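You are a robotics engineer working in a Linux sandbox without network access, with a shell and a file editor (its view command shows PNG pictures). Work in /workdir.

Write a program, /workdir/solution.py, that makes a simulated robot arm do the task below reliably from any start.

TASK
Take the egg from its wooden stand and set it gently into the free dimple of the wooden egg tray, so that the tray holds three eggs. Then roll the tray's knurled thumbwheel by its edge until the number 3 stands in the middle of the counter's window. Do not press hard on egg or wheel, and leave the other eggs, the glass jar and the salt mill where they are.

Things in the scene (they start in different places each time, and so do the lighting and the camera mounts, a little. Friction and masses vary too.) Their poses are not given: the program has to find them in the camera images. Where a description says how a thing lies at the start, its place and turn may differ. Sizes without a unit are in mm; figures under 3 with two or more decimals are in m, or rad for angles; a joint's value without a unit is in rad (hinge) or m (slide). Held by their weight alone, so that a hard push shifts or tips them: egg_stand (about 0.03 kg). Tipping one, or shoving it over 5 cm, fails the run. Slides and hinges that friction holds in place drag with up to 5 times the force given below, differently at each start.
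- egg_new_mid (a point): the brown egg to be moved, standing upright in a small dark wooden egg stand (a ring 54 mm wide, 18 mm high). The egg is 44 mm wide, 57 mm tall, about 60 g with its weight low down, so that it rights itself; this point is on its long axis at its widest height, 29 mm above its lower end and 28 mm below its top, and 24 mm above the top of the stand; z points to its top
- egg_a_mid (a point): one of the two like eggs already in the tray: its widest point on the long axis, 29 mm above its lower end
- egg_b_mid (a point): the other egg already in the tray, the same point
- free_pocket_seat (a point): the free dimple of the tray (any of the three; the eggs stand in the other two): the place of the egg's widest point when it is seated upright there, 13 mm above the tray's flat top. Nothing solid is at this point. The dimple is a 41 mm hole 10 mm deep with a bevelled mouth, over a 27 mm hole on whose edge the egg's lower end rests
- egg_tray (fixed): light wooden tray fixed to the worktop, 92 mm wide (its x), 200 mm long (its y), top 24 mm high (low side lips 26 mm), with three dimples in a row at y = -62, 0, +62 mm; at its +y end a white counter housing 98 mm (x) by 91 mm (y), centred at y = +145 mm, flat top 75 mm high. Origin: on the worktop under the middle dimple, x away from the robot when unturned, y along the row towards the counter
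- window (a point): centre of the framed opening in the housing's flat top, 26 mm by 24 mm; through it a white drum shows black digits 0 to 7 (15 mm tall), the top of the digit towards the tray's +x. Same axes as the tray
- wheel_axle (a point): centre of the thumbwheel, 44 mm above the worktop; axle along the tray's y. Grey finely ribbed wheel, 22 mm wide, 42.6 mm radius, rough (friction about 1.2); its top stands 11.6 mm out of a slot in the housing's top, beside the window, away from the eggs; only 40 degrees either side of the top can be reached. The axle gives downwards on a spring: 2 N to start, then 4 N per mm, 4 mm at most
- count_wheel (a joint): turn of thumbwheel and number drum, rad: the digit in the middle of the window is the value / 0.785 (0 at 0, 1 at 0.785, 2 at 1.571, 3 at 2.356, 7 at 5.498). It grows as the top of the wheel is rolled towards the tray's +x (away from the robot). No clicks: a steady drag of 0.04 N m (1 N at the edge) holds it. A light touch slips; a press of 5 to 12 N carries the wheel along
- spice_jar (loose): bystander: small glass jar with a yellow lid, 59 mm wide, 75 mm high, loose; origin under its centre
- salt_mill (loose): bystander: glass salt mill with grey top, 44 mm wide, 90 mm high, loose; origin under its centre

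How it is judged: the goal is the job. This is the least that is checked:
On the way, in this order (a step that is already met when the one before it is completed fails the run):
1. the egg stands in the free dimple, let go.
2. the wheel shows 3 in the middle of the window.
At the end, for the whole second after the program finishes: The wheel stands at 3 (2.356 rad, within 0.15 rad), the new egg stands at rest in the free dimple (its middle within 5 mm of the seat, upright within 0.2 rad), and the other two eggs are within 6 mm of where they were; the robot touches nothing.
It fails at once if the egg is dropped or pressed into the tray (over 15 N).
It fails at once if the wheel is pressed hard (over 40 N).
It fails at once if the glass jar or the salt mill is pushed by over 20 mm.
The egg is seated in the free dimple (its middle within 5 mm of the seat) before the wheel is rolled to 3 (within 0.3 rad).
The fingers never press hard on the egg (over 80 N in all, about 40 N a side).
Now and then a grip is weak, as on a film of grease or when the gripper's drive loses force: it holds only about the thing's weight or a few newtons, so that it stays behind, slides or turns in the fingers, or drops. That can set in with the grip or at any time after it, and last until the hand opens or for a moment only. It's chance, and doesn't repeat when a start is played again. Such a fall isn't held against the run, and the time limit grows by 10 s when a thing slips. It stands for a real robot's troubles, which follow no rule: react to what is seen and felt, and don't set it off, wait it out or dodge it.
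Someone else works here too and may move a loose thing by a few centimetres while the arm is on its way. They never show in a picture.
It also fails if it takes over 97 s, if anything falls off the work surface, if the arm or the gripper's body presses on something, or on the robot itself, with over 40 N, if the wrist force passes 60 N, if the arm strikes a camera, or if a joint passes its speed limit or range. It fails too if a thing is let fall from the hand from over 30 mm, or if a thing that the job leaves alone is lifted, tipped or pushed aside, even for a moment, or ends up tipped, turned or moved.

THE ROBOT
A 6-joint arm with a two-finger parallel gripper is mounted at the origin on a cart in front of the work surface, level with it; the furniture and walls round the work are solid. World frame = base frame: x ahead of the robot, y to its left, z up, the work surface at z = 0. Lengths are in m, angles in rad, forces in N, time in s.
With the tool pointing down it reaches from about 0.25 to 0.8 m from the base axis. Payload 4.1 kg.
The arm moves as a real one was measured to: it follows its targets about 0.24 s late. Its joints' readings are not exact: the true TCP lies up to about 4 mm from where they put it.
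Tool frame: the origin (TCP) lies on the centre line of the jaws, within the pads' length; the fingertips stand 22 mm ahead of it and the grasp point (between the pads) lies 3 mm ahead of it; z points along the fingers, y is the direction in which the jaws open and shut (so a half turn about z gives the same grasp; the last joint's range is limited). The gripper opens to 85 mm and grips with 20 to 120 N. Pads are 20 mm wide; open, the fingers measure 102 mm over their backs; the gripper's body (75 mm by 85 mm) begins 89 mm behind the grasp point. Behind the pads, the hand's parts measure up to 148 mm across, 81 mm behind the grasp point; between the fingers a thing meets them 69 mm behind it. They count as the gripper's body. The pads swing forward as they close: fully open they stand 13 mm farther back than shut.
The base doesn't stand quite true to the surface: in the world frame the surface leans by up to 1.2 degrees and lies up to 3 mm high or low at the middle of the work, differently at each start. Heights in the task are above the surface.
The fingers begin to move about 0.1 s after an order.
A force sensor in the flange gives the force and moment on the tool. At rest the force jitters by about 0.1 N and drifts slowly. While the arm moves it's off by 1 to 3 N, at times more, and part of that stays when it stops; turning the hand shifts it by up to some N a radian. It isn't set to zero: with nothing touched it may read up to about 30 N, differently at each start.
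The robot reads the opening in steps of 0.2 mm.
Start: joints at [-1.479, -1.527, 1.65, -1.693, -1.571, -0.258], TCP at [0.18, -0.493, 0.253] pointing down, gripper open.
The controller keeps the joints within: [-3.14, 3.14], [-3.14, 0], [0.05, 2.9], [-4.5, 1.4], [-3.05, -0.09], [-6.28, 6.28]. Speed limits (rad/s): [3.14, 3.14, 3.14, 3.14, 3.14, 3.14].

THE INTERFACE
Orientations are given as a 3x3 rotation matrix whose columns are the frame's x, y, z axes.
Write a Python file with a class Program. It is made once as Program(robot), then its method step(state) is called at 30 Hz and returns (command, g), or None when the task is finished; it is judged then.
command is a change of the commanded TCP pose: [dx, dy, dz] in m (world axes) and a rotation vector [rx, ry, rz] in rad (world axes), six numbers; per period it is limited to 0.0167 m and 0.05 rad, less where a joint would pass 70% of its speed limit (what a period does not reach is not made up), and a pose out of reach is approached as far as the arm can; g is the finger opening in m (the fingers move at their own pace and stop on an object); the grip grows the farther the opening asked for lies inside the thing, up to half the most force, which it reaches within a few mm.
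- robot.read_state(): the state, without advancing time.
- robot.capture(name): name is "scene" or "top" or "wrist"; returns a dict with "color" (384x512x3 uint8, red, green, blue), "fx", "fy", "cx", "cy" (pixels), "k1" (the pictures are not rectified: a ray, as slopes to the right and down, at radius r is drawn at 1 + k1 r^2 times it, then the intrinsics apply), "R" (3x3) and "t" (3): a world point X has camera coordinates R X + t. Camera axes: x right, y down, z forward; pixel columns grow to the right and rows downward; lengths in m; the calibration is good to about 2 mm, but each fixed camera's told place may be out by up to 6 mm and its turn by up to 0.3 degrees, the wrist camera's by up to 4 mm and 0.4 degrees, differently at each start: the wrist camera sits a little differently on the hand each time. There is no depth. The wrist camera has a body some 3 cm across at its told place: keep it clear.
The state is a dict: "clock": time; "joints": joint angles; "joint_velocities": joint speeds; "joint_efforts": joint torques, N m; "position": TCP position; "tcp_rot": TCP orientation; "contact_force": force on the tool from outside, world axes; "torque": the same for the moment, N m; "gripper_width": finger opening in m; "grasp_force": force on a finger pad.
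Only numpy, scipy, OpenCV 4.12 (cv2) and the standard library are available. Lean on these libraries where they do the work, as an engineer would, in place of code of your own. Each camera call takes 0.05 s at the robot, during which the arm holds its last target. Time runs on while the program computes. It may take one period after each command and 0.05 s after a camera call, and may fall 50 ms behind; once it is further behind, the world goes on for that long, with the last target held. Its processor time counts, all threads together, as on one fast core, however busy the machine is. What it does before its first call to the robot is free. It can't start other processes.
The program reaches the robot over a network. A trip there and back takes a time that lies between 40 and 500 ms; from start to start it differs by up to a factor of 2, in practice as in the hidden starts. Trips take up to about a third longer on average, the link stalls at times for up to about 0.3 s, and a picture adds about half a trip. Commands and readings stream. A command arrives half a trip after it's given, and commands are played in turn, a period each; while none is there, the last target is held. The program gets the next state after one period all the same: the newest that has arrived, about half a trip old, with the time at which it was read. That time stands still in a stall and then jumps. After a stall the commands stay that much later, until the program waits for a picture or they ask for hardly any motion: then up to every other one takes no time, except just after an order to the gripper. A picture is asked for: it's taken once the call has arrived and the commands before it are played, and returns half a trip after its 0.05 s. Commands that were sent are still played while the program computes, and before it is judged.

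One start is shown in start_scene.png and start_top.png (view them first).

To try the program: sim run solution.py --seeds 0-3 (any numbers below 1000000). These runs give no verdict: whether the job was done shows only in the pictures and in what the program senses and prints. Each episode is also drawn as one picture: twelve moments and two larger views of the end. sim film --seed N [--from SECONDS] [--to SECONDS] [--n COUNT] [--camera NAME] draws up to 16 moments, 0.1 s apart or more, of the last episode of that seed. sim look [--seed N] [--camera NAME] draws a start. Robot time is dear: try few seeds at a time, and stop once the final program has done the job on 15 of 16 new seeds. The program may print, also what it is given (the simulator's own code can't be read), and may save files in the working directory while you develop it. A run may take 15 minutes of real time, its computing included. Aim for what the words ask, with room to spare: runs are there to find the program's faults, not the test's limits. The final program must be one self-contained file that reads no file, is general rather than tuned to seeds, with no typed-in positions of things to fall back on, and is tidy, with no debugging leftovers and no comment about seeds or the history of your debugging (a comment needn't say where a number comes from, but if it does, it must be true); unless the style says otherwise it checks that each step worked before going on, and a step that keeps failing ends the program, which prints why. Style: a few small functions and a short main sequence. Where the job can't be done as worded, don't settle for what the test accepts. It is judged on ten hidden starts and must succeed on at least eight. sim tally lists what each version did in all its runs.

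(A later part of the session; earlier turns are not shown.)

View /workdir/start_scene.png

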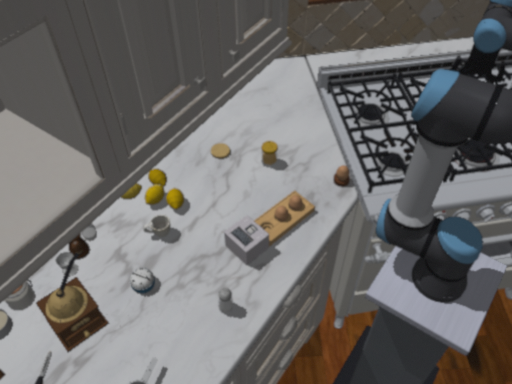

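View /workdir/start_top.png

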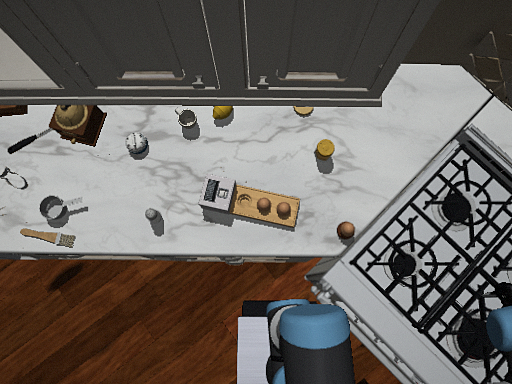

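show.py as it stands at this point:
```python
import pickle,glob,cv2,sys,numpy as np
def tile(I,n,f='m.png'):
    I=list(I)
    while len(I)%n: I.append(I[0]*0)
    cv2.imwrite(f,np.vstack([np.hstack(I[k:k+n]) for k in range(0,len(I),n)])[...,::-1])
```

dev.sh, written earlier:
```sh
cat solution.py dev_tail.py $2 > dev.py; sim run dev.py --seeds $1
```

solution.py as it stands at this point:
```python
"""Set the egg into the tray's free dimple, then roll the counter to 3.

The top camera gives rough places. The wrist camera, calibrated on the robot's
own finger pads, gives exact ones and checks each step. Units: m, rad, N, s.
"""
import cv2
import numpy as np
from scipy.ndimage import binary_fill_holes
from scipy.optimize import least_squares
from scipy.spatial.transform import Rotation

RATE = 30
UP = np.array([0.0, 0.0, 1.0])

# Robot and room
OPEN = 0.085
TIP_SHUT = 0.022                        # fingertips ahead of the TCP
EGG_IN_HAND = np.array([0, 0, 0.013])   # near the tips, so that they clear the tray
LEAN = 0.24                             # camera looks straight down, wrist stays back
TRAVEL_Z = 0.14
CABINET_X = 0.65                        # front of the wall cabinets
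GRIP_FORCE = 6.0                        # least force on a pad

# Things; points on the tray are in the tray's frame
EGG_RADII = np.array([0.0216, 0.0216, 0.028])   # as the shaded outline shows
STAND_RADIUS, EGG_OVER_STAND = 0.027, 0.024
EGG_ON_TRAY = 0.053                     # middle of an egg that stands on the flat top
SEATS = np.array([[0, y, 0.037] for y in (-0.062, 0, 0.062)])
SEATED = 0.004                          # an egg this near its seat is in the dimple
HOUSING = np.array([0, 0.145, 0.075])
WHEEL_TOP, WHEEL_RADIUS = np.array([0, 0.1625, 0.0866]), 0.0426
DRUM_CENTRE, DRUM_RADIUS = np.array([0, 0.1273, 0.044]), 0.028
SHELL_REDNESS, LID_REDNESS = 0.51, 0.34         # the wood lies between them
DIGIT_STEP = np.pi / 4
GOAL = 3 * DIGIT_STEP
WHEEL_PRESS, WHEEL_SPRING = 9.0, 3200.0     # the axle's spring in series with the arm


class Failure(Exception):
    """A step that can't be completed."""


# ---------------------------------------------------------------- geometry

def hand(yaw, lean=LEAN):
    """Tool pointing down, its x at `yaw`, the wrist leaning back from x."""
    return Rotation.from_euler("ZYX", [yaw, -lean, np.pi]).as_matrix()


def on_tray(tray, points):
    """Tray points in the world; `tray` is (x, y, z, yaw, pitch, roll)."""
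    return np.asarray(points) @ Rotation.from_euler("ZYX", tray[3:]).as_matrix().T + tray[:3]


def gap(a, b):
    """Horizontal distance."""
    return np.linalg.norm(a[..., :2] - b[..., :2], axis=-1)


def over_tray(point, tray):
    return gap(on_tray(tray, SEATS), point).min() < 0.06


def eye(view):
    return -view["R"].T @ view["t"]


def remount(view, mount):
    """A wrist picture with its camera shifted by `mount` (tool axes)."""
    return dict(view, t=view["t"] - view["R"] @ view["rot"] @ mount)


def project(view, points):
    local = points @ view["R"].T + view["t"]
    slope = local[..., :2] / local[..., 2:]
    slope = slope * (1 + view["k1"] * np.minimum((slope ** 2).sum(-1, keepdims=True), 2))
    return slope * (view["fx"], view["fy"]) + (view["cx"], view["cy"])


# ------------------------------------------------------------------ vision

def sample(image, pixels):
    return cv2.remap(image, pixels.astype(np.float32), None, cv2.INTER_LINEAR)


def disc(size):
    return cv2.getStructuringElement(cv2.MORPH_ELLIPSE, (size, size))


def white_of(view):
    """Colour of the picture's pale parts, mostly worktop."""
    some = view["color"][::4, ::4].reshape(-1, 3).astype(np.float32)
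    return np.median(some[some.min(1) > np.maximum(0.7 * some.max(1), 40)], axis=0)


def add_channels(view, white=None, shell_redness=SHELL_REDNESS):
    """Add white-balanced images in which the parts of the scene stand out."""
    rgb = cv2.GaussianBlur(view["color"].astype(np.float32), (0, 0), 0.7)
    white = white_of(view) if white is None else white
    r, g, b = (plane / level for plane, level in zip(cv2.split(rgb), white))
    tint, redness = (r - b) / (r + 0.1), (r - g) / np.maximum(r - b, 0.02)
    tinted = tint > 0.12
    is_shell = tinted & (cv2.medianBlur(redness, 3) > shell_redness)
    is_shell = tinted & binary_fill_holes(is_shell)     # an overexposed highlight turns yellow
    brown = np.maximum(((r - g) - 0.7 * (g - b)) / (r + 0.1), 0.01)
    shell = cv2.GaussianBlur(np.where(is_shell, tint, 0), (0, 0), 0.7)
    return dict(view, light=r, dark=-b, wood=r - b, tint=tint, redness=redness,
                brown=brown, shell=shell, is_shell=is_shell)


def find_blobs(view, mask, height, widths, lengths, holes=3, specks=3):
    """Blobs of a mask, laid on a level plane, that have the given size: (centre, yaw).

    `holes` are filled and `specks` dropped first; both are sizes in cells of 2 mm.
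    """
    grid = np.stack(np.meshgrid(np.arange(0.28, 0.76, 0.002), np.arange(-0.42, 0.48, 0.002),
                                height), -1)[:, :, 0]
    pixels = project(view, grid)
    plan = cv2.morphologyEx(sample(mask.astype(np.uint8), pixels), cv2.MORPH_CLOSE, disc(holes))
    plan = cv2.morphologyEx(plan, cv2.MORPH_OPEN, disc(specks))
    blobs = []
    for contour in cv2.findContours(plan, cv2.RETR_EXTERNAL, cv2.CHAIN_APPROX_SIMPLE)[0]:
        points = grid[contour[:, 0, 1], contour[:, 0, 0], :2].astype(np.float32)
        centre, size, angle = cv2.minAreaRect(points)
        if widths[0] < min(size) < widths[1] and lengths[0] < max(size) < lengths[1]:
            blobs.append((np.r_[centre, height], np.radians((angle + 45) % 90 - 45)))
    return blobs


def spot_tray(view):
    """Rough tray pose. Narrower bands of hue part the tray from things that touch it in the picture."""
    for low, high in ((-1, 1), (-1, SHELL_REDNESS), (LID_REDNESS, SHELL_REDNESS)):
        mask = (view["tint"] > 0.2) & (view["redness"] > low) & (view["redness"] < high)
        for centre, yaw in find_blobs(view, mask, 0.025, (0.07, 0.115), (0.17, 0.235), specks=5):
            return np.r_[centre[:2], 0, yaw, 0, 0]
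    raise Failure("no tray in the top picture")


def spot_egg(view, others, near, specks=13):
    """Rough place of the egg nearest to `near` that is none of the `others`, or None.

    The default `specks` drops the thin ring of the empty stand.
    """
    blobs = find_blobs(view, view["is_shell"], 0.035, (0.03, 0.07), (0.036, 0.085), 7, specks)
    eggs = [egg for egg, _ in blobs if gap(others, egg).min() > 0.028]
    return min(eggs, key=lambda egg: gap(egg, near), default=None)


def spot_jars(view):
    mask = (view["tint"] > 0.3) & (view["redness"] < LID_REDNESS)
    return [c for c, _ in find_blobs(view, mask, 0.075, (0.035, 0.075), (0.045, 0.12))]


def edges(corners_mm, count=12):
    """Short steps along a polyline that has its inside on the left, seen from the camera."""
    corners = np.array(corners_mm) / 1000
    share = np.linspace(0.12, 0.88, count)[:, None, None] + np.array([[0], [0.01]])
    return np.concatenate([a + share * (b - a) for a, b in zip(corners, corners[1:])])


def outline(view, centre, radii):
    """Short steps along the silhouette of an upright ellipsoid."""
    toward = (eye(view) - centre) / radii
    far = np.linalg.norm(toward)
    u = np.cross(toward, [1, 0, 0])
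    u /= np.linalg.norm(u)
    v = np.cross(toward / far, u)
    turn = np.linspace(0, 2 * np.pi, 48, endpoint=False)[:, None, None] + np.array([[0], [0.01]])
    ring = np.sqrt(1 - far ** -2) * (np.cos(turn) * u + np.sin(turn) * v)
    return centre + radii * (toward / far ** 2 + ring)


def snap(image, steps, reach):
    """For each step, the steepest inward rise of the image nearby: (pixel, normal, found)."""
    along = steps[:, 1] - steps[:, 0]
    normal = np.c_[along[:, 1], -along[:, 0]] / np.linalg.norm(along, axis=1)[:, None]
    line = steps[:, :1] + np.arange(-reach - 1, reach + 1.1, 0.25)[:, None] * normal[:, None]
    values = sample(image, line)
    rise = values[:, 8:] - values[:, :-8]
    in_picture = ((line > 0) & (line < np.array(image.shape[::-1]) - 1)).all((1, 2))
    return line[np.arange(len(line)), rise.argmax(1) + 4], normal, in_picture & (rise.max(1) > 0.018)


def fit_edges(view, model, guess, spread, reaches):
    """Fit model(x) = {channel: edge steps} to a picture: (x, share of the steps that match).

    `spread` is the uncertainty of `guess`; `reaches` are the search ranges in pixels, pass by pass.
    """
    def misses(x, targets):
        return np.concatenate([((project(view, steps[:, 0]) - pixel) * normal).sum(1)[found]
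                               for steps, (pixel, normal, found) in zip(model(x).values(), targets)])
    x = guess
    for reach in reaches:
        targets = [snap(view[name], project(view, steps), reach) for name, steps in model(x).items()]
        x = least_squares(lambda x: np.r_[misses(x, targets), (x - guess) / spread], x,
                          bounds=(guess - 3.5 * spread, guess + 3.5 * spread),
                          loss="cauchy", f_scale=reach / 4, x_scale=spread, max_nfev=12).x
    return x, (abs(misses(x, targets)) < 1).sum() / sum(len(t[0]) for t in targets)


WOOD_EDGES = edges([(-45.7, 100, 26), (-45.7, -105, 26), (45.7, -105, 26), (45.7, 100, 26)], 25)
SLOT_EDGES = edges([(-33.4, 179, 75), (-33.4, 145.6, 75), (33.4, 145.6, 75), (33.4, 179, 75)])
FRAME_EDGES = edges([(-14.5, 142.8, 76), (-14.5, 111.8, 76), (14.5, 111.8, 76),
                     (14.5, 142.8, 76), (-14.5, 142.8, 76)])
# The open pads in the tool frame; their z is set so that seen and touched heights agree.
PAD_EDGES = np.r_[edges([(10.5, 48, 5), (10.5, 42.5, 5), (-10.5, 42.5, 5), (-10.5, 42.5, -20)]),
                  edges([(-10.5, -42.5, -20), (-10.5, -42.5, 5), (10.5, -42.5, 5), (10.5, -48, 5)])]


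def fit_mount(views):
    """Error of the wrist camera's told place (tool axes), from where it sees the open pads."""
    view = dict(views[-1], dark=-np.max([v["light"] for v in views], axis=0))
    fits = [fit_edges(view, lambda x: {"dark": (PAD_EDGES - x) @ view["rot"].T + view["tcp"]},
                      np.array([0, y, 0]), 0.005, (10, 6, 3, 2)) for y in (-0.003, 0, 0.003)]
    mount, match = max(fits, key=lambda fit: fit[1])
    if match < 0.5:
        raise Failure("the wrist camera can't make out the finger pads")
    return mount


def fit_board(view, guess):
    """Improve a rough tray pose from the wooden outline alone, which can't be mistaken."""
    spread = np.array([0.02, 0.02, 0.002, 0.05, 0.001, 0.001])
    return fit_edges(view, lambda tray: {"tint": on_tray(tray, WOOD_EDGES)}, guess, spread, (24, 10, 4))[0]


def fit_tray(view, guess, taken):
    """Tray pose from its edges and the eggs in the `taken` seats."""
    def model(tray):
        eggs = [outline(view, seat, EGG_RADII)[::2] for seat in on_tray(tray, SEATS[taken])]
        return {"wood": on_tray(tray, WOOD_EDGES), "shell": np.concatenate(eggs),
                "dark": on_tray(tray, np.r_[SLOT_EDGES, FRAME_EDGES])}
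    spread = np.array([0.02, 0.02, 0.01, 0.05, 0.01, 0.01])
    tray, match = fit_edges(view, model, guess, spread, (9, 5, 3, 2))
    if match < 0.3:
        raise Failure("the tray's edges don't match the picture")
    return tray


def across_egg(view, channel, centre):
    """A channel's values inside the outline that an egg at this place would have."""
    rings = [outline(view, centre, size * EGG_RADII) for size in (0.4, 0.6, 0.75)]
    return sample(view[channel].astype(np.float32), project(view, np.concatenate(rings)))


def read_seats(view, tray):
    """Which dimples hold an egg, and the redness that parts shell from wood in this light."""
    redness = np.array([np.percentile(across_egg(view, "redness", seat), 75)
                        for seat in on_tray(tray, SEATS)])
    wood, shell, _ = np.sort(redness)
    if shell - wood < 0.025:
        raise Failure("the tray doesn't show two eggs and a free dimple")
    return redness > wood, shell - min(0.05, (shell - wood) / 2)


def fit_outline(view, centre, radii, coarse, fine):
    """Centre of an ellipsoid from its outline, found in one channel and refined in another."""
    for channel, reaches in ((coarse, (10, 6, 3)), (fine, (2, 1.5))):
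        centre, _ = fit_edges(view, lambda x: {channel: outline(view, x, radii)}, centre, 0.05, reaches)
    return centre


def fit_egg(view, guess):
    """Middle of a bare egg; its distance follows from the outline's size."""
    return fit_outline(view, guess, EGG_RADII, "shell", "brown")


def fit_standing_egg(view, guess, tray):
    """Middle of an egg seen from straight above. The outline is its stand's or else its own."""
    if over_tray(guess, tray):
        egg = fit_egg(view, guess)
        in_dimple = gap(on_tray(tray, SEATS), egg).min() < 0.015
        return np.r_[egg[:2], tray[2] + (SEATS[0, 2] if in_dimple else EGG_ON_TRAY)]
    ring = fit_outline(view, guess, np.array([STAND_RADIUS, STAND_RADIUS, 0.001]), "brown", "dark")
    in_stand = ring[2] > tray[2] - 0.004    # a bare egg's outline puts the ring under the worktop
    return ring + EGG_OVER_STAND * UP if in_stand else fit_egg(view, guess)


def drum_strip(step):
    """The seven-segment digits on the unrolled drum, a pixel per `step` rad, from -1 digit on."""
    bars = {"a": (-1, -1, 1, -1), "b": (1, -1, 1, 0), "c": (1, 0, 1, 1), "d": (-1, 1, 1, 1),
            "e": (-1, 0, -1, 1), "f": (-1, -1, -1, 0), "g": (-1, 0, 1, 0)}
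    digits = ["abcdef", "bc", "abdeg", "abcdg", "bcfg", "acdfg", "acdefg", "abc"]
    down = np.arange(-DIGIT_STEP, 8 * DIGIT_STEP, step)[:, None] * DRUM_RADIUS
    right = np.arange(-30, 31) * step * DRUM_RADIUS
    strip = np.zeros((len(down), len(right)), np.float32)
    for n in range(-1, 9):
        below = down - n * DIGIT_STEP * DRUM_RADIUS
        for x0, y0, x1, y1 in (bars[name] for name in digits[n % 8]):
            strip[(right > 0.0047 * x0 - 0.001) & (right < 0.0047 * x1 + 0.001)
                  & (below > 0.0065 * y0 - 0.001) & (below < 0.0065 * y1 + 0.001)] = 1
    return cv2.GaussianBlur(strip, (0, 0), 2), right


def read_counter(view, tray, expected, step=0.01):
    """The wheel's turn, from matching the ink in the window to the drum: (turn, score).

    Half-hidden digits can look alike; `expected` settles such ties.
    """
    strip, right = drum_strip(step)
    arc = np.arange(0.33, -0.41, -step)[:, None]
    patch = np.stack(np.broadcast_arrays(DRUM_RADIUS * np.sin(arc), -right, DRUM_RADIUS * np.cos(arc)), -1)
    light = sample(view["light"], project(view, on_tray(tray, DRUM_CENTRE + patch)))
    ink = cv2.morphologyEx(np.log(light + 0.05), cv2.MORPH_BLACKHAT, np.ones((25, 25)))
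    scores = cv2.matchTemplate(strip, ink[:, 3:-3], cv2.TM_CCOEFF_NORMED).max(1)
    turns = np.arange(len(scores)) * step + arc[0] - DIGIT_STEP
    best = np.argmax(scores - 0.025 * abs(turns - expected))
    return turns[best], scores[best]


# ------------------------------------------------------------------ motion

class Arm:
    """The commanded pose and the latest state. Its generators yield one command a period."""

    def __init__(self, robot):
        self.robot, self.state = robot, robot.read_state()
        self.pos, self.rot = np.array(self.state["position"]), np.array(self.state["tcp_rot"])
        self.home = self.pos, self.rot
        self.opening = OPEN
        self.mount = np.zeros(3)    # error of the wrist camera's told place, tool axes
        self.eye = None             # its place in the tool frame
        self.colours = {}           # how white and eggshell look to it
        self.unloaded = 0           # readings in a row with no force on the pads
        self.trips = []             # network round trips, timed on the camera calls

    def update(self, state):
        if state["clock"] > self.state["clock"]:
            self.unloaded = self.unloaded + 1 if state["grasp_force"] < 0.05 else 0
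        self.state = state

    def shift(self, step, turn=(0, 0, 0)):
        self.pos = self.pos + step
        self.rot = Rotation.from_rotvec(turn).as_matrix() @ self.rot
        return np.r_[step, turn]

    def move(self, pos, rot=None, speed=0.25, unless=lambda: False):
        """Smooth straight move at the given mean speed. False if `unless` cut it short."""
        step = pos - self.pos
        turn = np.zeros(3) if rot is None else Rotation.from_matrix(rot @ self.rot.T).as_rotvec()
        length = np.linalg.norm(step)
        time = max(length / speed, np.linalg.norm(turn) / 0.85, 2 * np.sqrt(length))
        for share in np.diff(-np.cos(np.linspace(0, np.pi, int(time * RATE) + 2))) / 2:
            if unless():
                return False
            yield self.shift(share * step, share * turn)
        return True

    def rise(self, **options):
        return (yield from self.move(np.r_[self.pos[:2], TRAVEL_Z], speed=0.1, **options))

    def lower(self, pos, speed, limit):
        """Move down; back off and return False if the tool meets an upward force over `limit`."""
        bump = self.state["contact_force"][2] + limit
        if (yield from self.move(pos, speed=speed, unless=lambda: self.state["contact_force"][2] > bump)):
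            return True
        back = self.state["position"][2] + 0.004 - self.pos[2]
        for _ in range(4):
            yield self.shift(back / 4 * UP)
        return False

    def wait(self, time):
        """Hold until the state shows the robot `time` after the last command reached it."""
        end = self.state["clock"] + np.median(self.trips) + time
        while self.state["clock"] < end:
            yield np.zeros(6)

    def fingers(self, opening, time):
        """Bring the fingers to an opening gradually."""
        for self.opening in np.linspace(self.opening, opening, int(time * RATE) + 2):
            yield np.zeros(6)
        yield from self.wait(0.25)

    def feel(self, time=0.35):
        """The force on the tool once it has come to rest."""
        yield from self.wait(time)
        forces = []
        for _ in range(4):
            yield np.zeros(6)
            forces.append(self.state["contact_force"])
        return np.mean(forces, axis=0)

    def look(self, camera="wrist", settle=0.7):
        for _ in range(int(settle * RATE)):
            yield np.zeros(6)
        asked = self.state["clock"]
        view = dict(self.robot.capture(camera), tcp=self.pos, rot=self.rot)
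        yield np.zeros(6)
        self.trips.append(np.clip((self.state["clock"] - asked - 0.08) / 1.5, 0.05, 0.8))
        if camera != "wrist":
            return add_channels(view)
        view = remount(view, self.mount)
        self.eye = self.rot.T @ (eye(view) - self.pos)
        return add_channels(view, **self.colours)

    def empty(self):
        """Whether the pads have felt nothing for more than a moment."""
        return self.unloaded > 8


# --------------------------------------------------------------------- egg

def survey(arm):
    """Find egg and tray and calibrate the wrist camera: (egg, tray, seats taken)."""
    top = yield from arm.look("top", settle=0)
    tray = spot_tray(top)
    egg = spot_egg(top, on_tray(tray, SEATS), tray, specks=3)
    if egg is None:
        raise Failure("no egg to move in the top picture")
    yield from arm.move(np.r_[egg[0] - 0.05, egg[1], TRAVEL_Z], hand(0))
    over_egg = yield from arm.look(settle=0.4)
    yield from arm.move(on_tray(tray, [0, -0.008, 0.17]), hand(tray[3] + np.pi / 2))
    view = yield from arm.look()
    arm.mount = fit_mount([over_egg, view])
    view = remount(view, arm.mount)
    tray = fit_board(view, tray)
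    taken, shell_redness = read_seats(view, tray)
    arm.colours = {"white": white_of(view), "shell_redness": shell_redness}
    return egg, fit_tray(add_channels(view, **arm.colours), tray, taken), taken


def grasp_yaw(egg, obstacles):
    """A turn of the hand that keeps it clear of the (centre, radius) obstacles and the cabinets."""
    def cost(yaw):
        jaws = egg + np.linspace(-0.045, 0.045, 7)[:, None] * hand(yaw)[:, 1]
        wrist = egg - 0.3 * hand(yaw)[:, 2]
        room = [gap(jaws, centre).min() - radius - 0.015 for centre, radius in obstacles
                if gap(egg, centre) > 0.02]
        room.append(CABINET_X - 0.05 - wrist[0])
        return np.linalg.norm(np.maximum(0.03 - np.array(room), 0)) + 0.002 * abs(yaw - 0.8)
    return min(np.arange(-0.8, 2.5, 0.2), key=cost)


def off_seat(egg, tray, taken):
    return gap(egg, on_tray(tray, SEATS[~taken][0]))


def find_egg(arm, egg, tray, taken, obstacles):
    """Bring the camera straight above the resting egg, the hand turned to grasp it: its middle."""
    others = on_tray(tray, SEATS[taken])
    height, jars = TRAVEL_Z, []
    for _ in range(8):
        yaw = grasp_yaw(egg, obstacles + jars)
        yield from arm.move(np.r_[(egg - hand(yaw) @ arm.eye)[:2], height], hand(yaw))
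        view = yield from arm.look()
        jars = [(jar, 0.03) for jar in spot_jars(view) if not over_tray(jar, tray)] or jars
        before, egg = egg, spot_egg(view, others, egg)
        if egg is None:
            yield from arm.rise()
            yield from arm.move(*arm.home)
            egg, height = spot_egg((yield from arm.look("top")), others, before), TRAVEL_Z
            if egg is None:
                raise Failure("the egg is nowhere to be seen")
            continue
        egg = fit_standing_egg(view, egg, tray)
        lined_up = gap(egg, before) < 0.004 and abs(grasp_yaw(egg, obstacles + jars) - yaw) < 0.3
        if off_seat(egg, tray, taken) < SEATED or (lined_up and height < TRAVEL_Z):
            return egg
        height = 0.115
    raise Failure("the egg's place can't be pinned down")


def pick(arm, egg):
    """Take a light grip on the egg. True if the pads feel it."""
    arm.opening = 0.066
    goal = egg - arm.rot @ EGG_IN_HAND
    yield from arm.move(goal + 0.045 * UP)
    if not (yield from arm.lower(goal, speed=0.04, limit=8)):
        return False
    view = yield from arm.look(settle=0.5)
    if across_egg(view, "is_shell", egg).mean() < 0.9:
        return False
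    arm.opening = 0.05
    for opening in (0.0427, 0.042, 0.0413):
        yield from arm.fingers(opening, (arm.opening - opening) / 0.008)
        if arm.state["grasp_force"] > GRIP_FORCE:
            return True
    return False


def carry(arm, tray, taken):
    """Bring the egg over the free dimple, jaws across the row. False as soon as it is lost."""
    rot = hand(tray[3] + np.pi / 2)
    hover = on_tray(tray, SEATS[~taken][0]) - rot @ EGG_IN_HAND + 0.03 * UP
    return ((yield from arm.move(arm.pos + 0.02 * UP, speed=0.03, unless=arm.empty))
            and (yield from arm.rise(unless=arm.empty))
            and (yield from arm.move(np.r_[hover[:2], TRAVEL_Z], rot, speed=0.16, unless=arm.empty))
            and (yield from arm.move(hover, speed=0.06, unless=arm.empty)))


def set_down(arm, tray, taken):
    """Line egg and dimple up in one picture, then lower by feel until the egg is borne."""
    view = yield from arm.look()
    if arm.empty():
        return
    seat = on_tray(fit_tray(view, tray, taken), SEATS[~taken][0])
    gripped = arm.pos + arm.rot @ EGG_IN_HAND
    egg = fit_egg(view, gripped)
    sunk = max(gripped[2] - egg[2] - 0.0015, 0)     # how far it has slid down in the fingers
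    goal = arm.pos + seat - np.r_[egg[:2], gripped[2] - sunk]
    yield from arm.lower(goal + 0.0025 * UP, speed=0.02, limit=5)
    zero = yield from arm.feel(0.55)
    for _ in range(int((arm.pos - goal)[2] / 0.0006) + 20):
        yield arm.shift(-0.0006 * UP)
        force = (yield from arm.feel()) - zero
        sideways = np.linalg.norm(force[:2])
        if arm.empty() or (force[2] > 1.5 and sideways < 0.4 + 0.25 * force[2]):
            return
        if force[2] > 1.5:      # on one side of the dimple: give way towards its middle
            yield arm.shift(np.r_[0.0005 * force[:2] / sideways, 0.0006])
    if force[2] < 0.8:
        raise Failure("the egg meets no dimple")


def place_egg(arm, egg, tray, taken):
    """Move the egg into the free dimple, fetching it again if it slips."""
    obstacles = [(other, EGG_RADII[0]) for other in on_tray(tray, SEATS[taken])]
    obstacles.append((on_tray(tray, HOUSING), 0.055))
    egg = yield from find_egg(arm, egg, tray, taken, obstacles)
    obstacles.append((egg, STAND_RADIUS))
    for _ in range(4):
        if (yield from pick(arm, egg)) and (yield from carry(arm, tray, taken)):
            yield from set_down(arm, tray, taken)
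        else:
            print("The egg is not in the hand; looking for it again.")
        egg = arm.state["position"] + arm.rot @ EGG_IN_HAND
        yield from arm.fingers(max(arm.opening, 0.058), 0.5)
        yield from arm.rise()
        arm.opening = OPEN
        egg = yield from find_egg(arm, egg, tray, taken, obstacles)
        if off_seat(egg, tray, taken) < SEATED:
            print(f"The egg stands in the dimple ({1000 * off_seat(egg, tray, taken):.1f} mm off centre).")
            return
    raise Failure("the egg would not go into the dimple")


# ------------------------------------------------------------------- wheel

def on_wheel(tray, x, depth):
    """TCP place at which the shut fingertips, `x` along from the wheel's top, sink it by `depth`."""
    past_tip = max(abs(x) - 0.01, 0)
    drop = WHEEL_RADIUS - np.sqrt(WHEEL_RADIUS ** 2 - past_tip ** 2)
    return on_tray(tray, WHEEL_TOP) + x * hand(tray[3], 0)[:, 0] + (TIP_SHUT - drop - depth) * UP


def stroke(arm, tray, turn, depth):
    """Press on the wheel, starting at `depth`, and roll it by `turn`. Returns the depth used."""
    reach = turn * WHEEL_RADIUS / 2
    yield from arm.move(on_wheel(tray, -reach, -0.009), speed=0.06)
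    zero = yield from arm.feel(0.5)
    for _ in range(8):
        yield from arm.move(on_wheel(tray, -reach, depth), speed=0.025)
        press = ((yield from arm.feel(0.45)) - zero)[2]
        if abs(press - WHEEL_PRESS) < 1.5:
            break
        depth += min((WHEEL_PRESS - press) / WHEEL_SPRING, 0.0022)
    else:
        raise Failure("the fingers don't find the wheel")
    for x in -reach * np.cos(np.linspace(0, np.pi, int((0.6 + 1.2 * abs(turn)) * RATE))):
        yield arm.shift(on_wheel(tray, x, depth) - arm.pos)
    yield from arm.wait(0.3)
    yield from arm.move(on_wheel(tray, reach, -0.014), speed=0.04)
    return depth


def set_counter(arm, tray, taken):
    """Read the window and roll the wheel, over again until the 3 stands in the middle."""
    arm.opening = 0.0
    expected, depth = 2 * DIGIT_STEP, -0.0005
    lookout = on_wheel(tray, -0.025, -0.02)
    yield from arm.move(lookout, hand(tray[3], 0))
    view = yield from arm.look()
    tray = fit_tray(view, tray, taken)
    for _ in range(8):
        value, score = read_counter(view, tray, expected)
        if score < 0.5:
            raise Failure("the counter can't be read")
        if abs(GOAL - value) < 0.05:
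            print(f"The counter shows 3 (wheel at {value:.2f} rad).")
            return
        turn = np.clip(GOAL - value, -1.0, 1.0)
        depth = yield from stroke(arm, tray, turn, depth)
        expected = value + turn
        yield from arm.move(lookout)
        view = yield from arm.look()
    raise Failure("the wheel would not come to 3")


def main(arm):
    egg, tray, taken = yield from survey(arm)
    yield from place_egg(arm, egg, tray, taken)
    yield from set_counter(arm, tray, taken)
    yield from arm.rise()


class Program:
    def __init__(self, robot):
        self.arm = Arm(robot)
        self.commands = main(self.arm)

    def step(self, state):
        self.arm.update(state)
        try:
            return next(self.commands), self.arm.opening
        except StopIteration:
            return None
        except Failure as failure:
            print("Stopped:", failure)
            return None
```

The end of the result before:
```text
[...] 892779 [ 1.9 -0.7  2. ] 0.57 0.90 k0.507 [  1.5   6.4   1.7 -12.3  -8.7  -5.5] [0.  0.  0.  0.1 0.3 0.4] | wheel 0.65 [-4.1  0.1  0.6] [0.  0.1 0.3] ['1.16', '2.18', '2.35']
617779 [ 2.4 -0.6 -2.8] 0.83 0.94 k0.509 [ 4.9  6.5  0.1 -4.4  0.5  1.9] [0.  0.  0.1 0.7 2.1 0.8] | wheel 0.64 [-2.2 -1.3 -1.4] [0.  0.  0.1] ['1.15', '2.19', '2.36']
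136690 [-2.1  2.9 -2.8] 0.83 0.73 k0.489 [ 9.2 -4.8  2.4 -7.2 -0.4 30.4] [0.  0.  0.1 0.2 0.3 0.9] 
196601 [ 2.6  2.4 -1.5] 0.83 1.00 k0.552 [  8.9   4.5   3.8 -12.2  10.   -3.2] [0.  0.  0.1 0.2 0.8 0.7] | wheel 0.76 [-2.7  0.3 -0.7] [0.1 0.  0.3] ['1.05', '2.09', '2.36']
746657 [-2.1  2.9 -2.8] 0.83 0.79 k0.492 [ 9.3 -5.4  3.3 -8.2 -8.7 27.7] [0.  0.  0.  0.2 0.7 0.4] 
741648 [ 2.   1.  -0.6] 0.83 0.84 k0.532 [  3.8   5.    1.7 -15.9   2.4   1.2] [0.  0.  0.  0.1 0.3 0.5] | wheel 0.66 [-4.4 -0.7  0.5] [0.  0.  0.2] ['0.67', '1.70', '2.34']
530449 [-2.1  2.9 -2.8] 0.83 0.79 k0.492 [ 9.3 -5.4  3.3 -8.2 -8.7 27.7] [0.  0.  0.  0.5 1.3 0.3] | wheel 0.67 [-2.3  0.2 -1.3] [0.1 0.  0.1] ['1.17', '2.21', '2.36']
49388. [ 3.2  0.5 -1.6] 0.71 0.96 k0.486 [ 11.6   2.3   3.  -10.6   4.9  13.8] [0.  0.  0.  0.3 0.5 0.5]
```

```bash
cd /workdir; sed -i 's/if match < 0.5:/if match < 0.35:/' solution.py; cat > t_far.py <<'E'
_c=carry;_n=[0]
def carry(arm,tray,taken):
    _n[0]+=1
    if _n[0]>1: return (yield from _c(arm,tray,taken))
    p=arm.pos.copy();d=np.array([-.12,.13,0])
    yield from arm.move(p+.04*UP); yield from arm.move(p+d+.04*UP); yield from arm.move(p+d+.005*UP); yield from arm.wait(.2)
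    arm.opening=.06; yield from arm.wait(.2); yield from arm.rise(); yield from arm.move(np.array([.5,.25,.14])); return False
E
sh dev.sh 104 t_far.py
```

```text
seed 104: ran (73.43 s, 0.18 s of it while the program computed)
  peaks (forces smoothed over 0.04 s; joint_speed as a share of its limit): {'wrist_N': 9.9, 'joint_speed': 0.59}
  printed:
    d/r_53288.pkl
    5.4 fit_mount [ 0.0031  0.0005 -0.0014] cpu0.03
    5.4 fit_tray [ 0.4935  0.1242  0.0029 -0.2371  0.0051  0.0141] cpu0.05
    8.3 fit_standing_egg [ 0.5615 -0.2783  0.0422] cpu0.02
    9.8 fit_standing_egg [ 0.5616 -0.2783  0.0394] cpu0.02
    The egg is not in the hand; looking for it again.
    29.5 fit_standing_egg [ 0.442  -0.1492  0.0252] cpu0.04
    30.9 fit_standing_egg [ 0.4417 -0.1489  0.0264] cpu0.04
    39.9 fit_tray [ 0.494   0.1236  0.0028 -0.2376  0.0041  0.0032] cpu0.06
    54.1 fit_standing_egg [0.48   0.0626 0.0399] cpu0.02
    The egg stands in the dimple (1.3 mm off centre).
    57.0 fit_tray [ 0.4905  0.1242  0.002  -0.2366  0.0045  0.0123] cpu0.06
    57.0 read_counter (np.float64(0.6646018366025519), np.float32(0.9530036)) cpu0.00
    65.4 read_counter (np.float64(1.684601836602552), np.float32(0.9520192)) cpu0.00
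    71.7 read_counter (np.float64(2.354601836602552), np.float32(0.89348763)) cpu0.00
    The counter shows 3 (wheel at 2.35 rad).
seed 104 drawn, picture: /workdir/pics/film_26_104.png
1 run
```

```bash
cd /workdir; sim run solution.py --seeds 200-207 | grep -v drawn
```

```text
seed 200: ran (46.5 s, 0.17 s of it while the program computed)
  peaks (forces smoothed over 0.04 s; joint_speed as a share of its limit): {'wrist_N': 11.19, 'joint_speed': 0.55}
  printed:
    The egg stands in the dimple (0.9 mm off centre).
    The counter shows 3 (wheel at 2.36 rad).
seed 201: ran (54.57 s, 0.14 s of it while the program computed)
  peaks (forces smoothed over 0.04 s; joint_speed as a share of its limit): {'wrist_N': 10.86, 'joint_speed': 0.51}
  printed:
    The egg stands in the dimple (1.1 mm off centre).
    The counter shows 3 (wheel at 2.35 rad).
seed 202: ran (46.13 s, 0.12 s of it while the program computed)
  peaks (forces smoothed over 0.04 s; joint_speed as a share of its limit): {'wrist_N': 9.94, 'joint_speed': 0.56}
  printed:
    The egg stands in the dimple (0.4 mm off centre).
    The counter shows 3 (wheel at 2.36 rad).
seed 203: ran (45.44 s, 0.15 s of it while the program computed)
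  peaks (forces smoothed over 0.04 s; joint_speed as a share of its limit): {'wrist_N': 10.0, 'joint_speed': 0.52}
  printed:
    The egg stands in the dimple (0.5 mm off centre).
    The counter shows 3 (wheel at 2.34 rad).
seed 204: ran (52.1 s, 0.15 s of it while the program computed)
  peaks (forces smoothed over 0.04 s; joint_speed as a share of its limit): {'wrist_N': 12.47, 'joint_speed': 0.5}
  printed:
    The egg stands in the dimple (0.6 mm off centre).
    The counter shows 3 (wheel at 2.35 rad).
seed 205: ran (46.76 s, 0.12 s of it while the program computed)
  peaks (forces smoothed over 0.04 s; joint_speed as a share of its limit): {'wrist_N': 10.07, 'joint_speed': 0.52}
  printed:
    The egg stands in the dimple (0.9 mm off centre).
    The counter shows 3 (wheel at 2.36 rad).
seed 206: ran (46.26 s, 0.14 s of it while the program computed)
  peaks (forces smoothed over 0.04 s; joint_speed as a share of its limit): {'wrist_N': 10.44, 'joint_speed': 0.55}
  printed:
    The egg stands in the dimple (0.3 mm off centre).
    The counter shows 3 (wheel at 2.35 rad).
seed 207: ran (46.18 s, 0.14 s of it while the program computed)
  peaks (forces smoothed over 0.04 s; joint_speed as a share of its limit): {'wrist_N': 10.64, 'joint_speed': 0.53}
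  printed:
    The egg stands in the dimple (1.0 mm off centre).
    The counter shows 3 (wheel at 2.35 rad).
8 run
```

```bash
cd /workdir; sim run solution.py --seeds 208-215 | grep -v drawn; python3 -c "
from show import *
for f,r in(('m.png',range(200,208)),('m2.png',range(208,216))):
  tile([cv2.resize(cv2.imread(glob.glob(f'pics/film_*_{s}.png')[0])[675:,:,::-1],None,fx=.83,fy=.83,interpolation=cv2.INTER_AREA) for s in r],2,f)"
```

View /workdir/m.png

View /workdir/m2.png

```text
seed 208: ran (45.25 s, 0.12 s of it while the program computed)
  peaks (forces smoothed over 0.04 s; joint_speed as a share of its limit): {'wrist_N': 10.18, 'joint_speed': 0.53}
  printed:
    The egg stands in the dimple (1.4 mm off centre).
    The counter shows 3 (wheel at 2.37 rad).
seed 209: ran (44.63 s, 0.13 s of it while the program computed)
  peaks (forces smoothed over 0.04 s; joint_speed as a share of its limit): {'wrist_N': 9.64, 'joint_speed': 0.56}
  printed:
    The egg stands in the dimple (0.4 mm off centre).
    The counter shows 3 (wheel at 2.35 rad).
seed 210: ran (46.42 s, 0.08 s of it while the program computed)
  peaks (forces smoothed over 0.04 s; joint_speed as a share of its limit): {'wrist_N': 10.38, 'joint_speed': 0.59}
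  printed:
    The egg stands in the dimple (0.7 mm off centre).
    The counter shows 3 (wheel at 2.35 rad).
seed 211: ran (49.23 s, 0.15 s of it while the program computed)
  peaks (forces smoothed over 0.04 s; joint_speed as a share of its limit): {'wrist_N': 10.34, 'joint_speed': 0.52}
  printed:
    The egg stands in the dimple (1.2 mm off centre).
    The counter shows 3 (wheel at 2.36 rad).
seed 212: ran (47.46 s, 0.09 s of it while the program computed)
  peaks (forces smoothed over 0.04 s; joint_speed as a share of its limit): {'wrist_N': 11.98, 'joint_speed': 0.6}
  printed:
    The egg stands in the dimple (0.6 mm off centre).
    The counter shows 3 (wheel at 2.34 rad).
seed 213: ran (46.39 s, 0.12 s of it while the program computed)
  peaks (forces smoothed over 0.04 s; joint_speed as a share of its limit): {'wrist_N': 12.47, 'joint_speed': 0.52}
  printed:
    The egg stands in the dimple (1.0 mm off centre).
    The counter shows 3 (wheel at 2.34 rad).
seed 214: ran (47.38 s, 0.15 s of it while the program computed)
  peaks (forces smoothed over 0.04 s; joint_speed as a share of its limit): {'wrist_N': 11.3, 'joint_speed': 0.51}
  printed:
    The egg stands in the dimple (1.1 mm off centre).
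    The counter shows 3 (wheel at 2.37 rad).
seed 215: ran (45.05 s, 0.08 s of it while the program computed)
  peaks (forces smoothed over 0.04 s; joint_speed as a share of its limit): {'wrist_N': 11.59, 'joint_speed': 0.56}
  printed:
    The egg stands in the dimple (1.1 mm off centre).
    The counter shows 3 (wheel at 2.34 rad).
8 run
```

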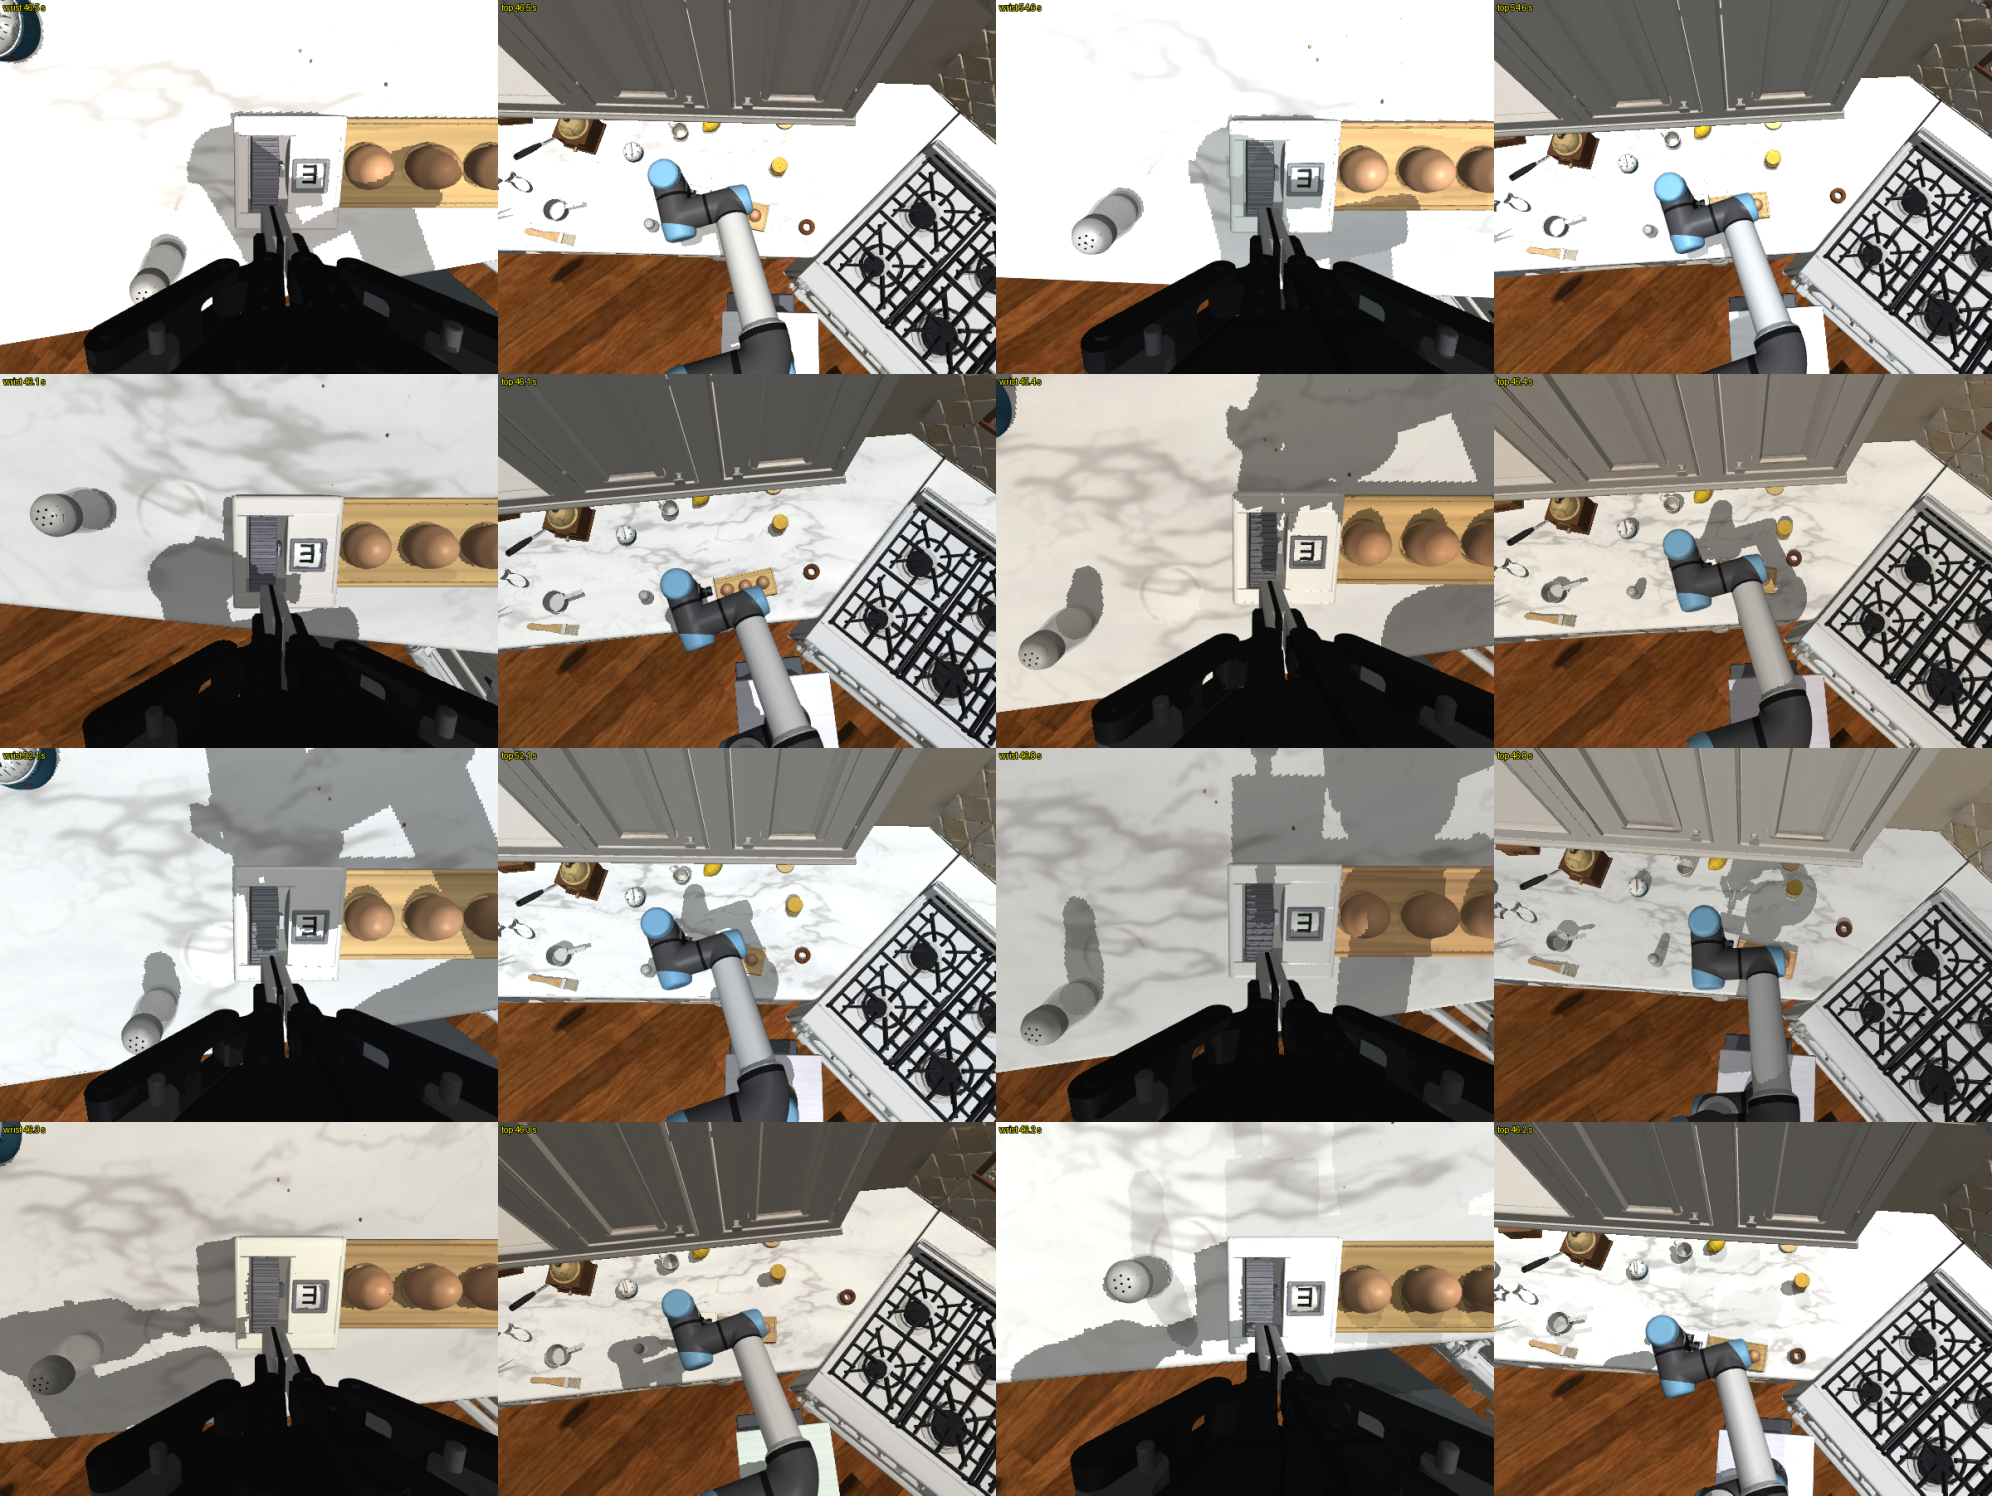

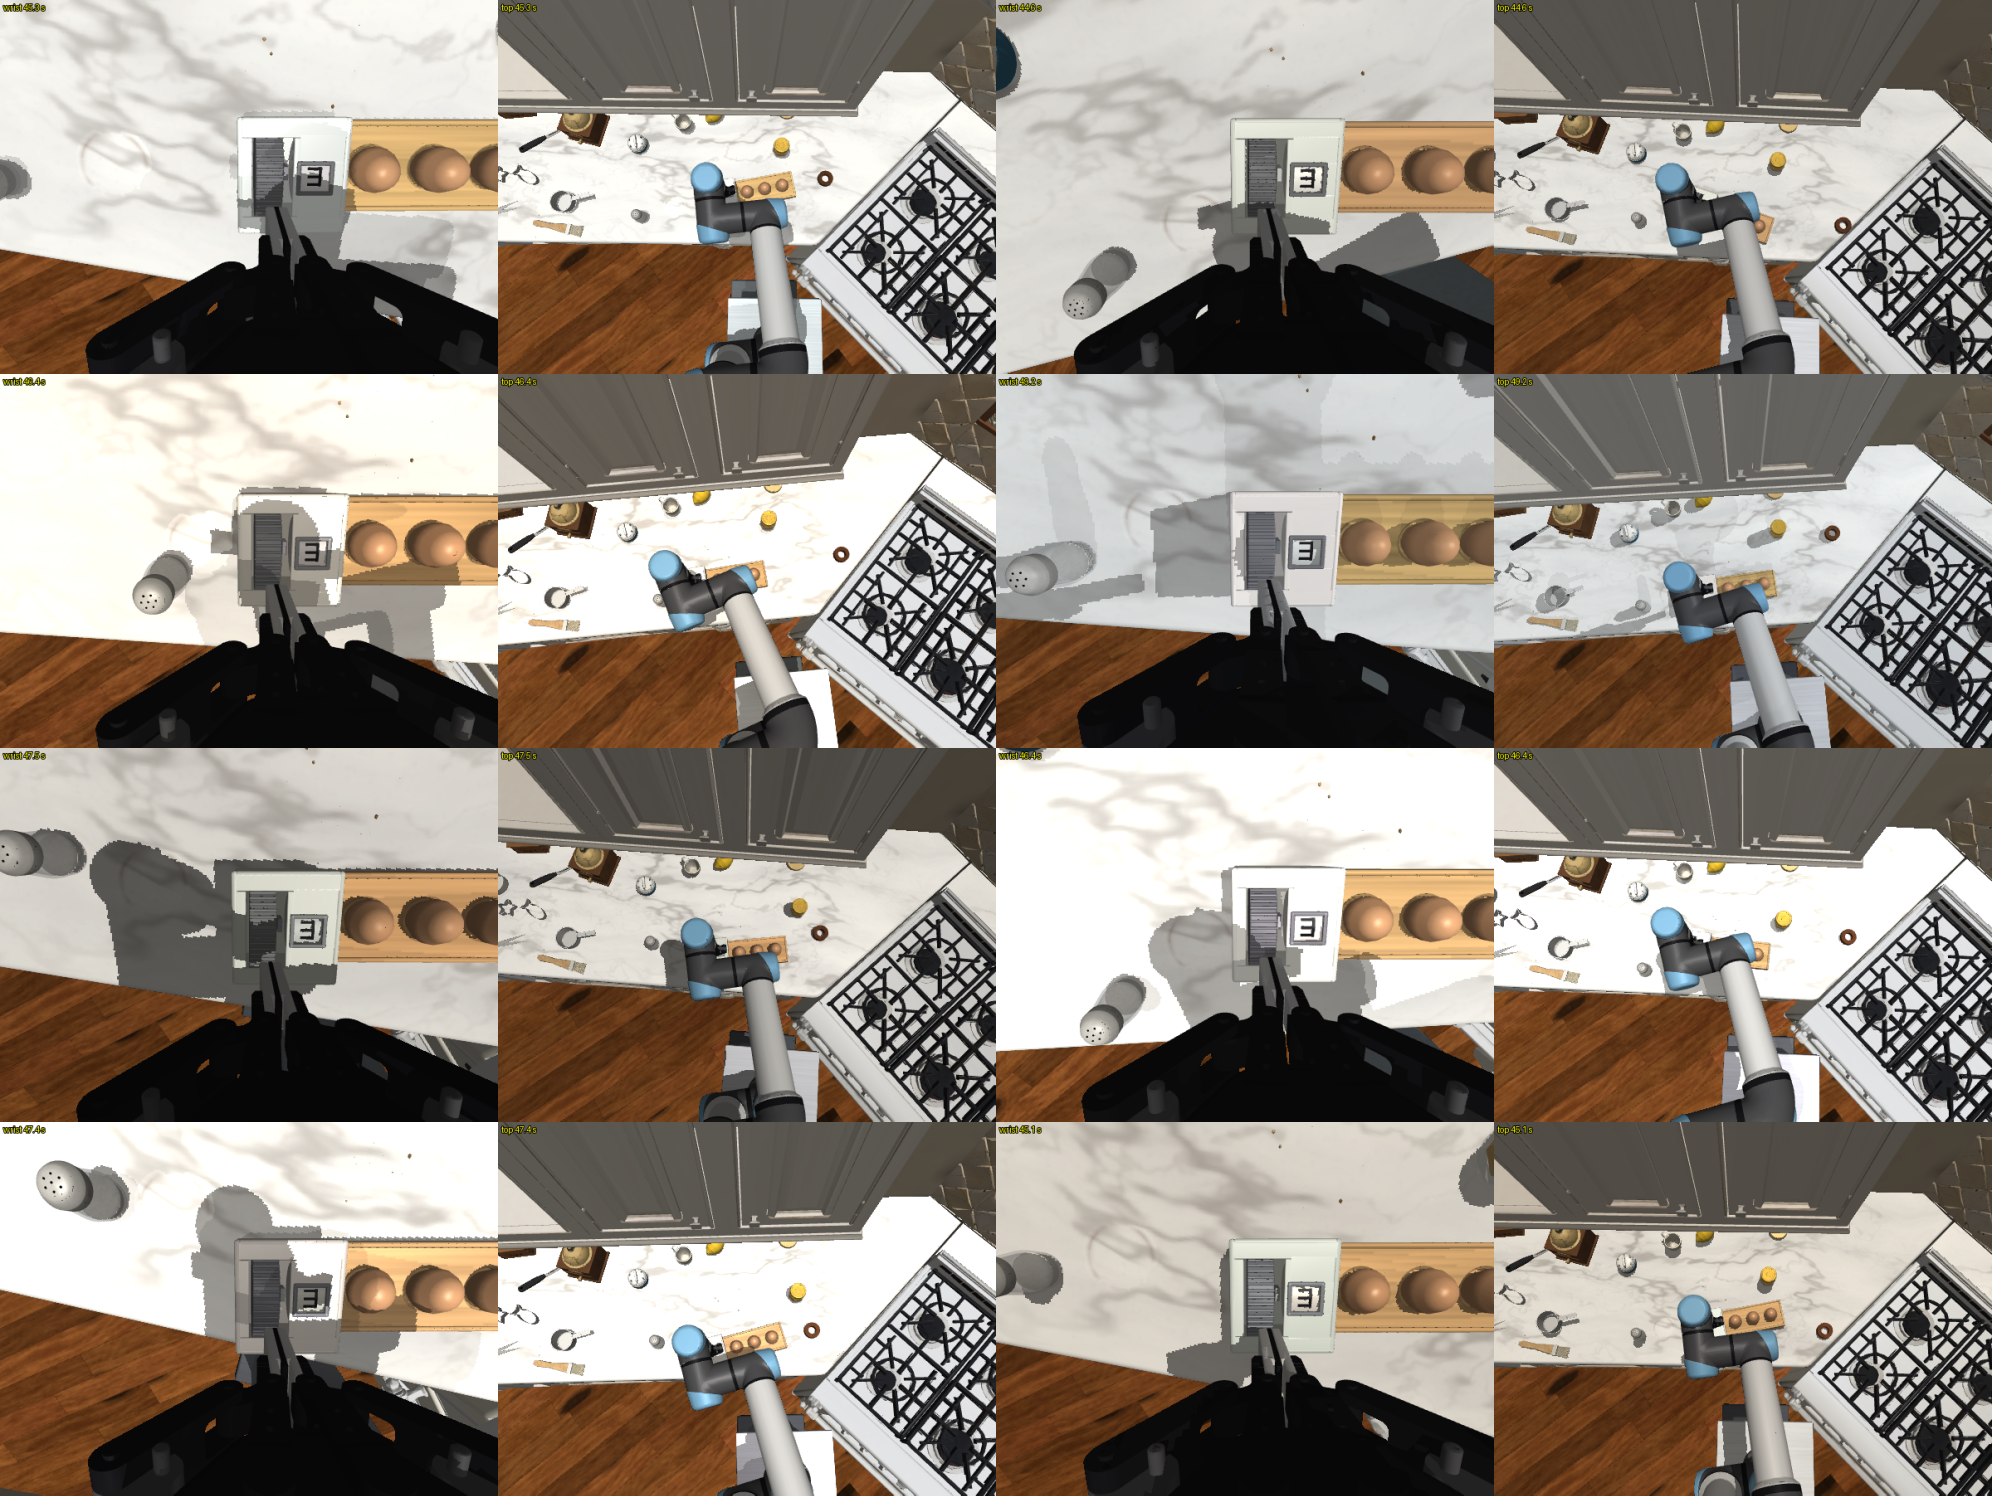

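```bash
cd /workdir; sim tally solution.py; grep -n -i "print\|seed\|open(\|pickle" solution.py; mkdir -p scratch; mv a?.py t_*.py probe?.py dev* geo.py coarse.py show.py v.py m.png m2.png o.txt d scratch/; ls; wc -l solution.py
```

```text
version 1, probe0.py: 2 runs, on seeds 1-2; peak wrist force 0 N, highest fall 0 mm, largest shift of a thing to be left alone 0 mm
version 2, probe1.py: 2 runs, on seeds 1-2; peak wrist force 1 N, highest fall 0 mm, largest shift of a thing to be left alone 0 mm
version 3, dev.py: 1 runs, on seeds 3; peak wrist force 13 N, highest fall 0 mm, largest shift of a thing to be left alone 0 mm
version 4, dev.py: 2 runs, on seeds 13,19; peak wrist force 12 N, highest fall 0 mm, largest shift of a thing to be left alone 0 mm
version 5, dev.py: 6 runs, on seeds 20-25; peak wrist force 12 N, highest fall 0 mm, largest shift of a thing to be left alone 1 mm
version 6, dev.py: 1 runs, on seeds 24; peak wrist force 1 N, highest fall 0 mm, largest shift of a thing to be left alone 0 mm
version 7, dev.py: 1 runs, on seeds 8; peak wrist force 11 N, highest fall 3 mm, largest shift of a thing to be left alone 1 mm
version 8, dev.py: 1 runs, on seeds 24; peak wrist force 10 N, highest fall 6 mm, largest shift of a thing to be left alone 0 mm
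version 9, solution.py: 8 runs, on seeds 100-107; peak wrist force 12 N, highest fall 0 mm, largest shift of a thing to be left alone 1 mm
version 10, dev.py: 1 runs, on seeds 104; peak wrist force 4 N, highest fall 0 mm, largest shift of a thing to be left alone 0 mm
version 11, dev.py: 1 runs, on seeds 104; peak wrist force 10 N, highest fall 5 mm, largest shift of a thing to be left alone 0 mm
version 12, solution.py as it stands: 16 runs, on seeds 200-215; peak wrist force 12 N, highest fall 0 mm, largest shift of a thing to be left alone 1 mm
525:            print("The egg is not in the hand; looking for it again.")
532:            print(f"The egg stands in the dimple ({1000 * off_seat(egg, tray, taken):.1f} mm off centre).")
579:            print(f"The counter shows 3 (wheel at {value:.2f} rad).")
608:            print("Stopped:", failure)
pics
scratch
solution.py
start_scene.png
start_top.png
609 solution.py
```

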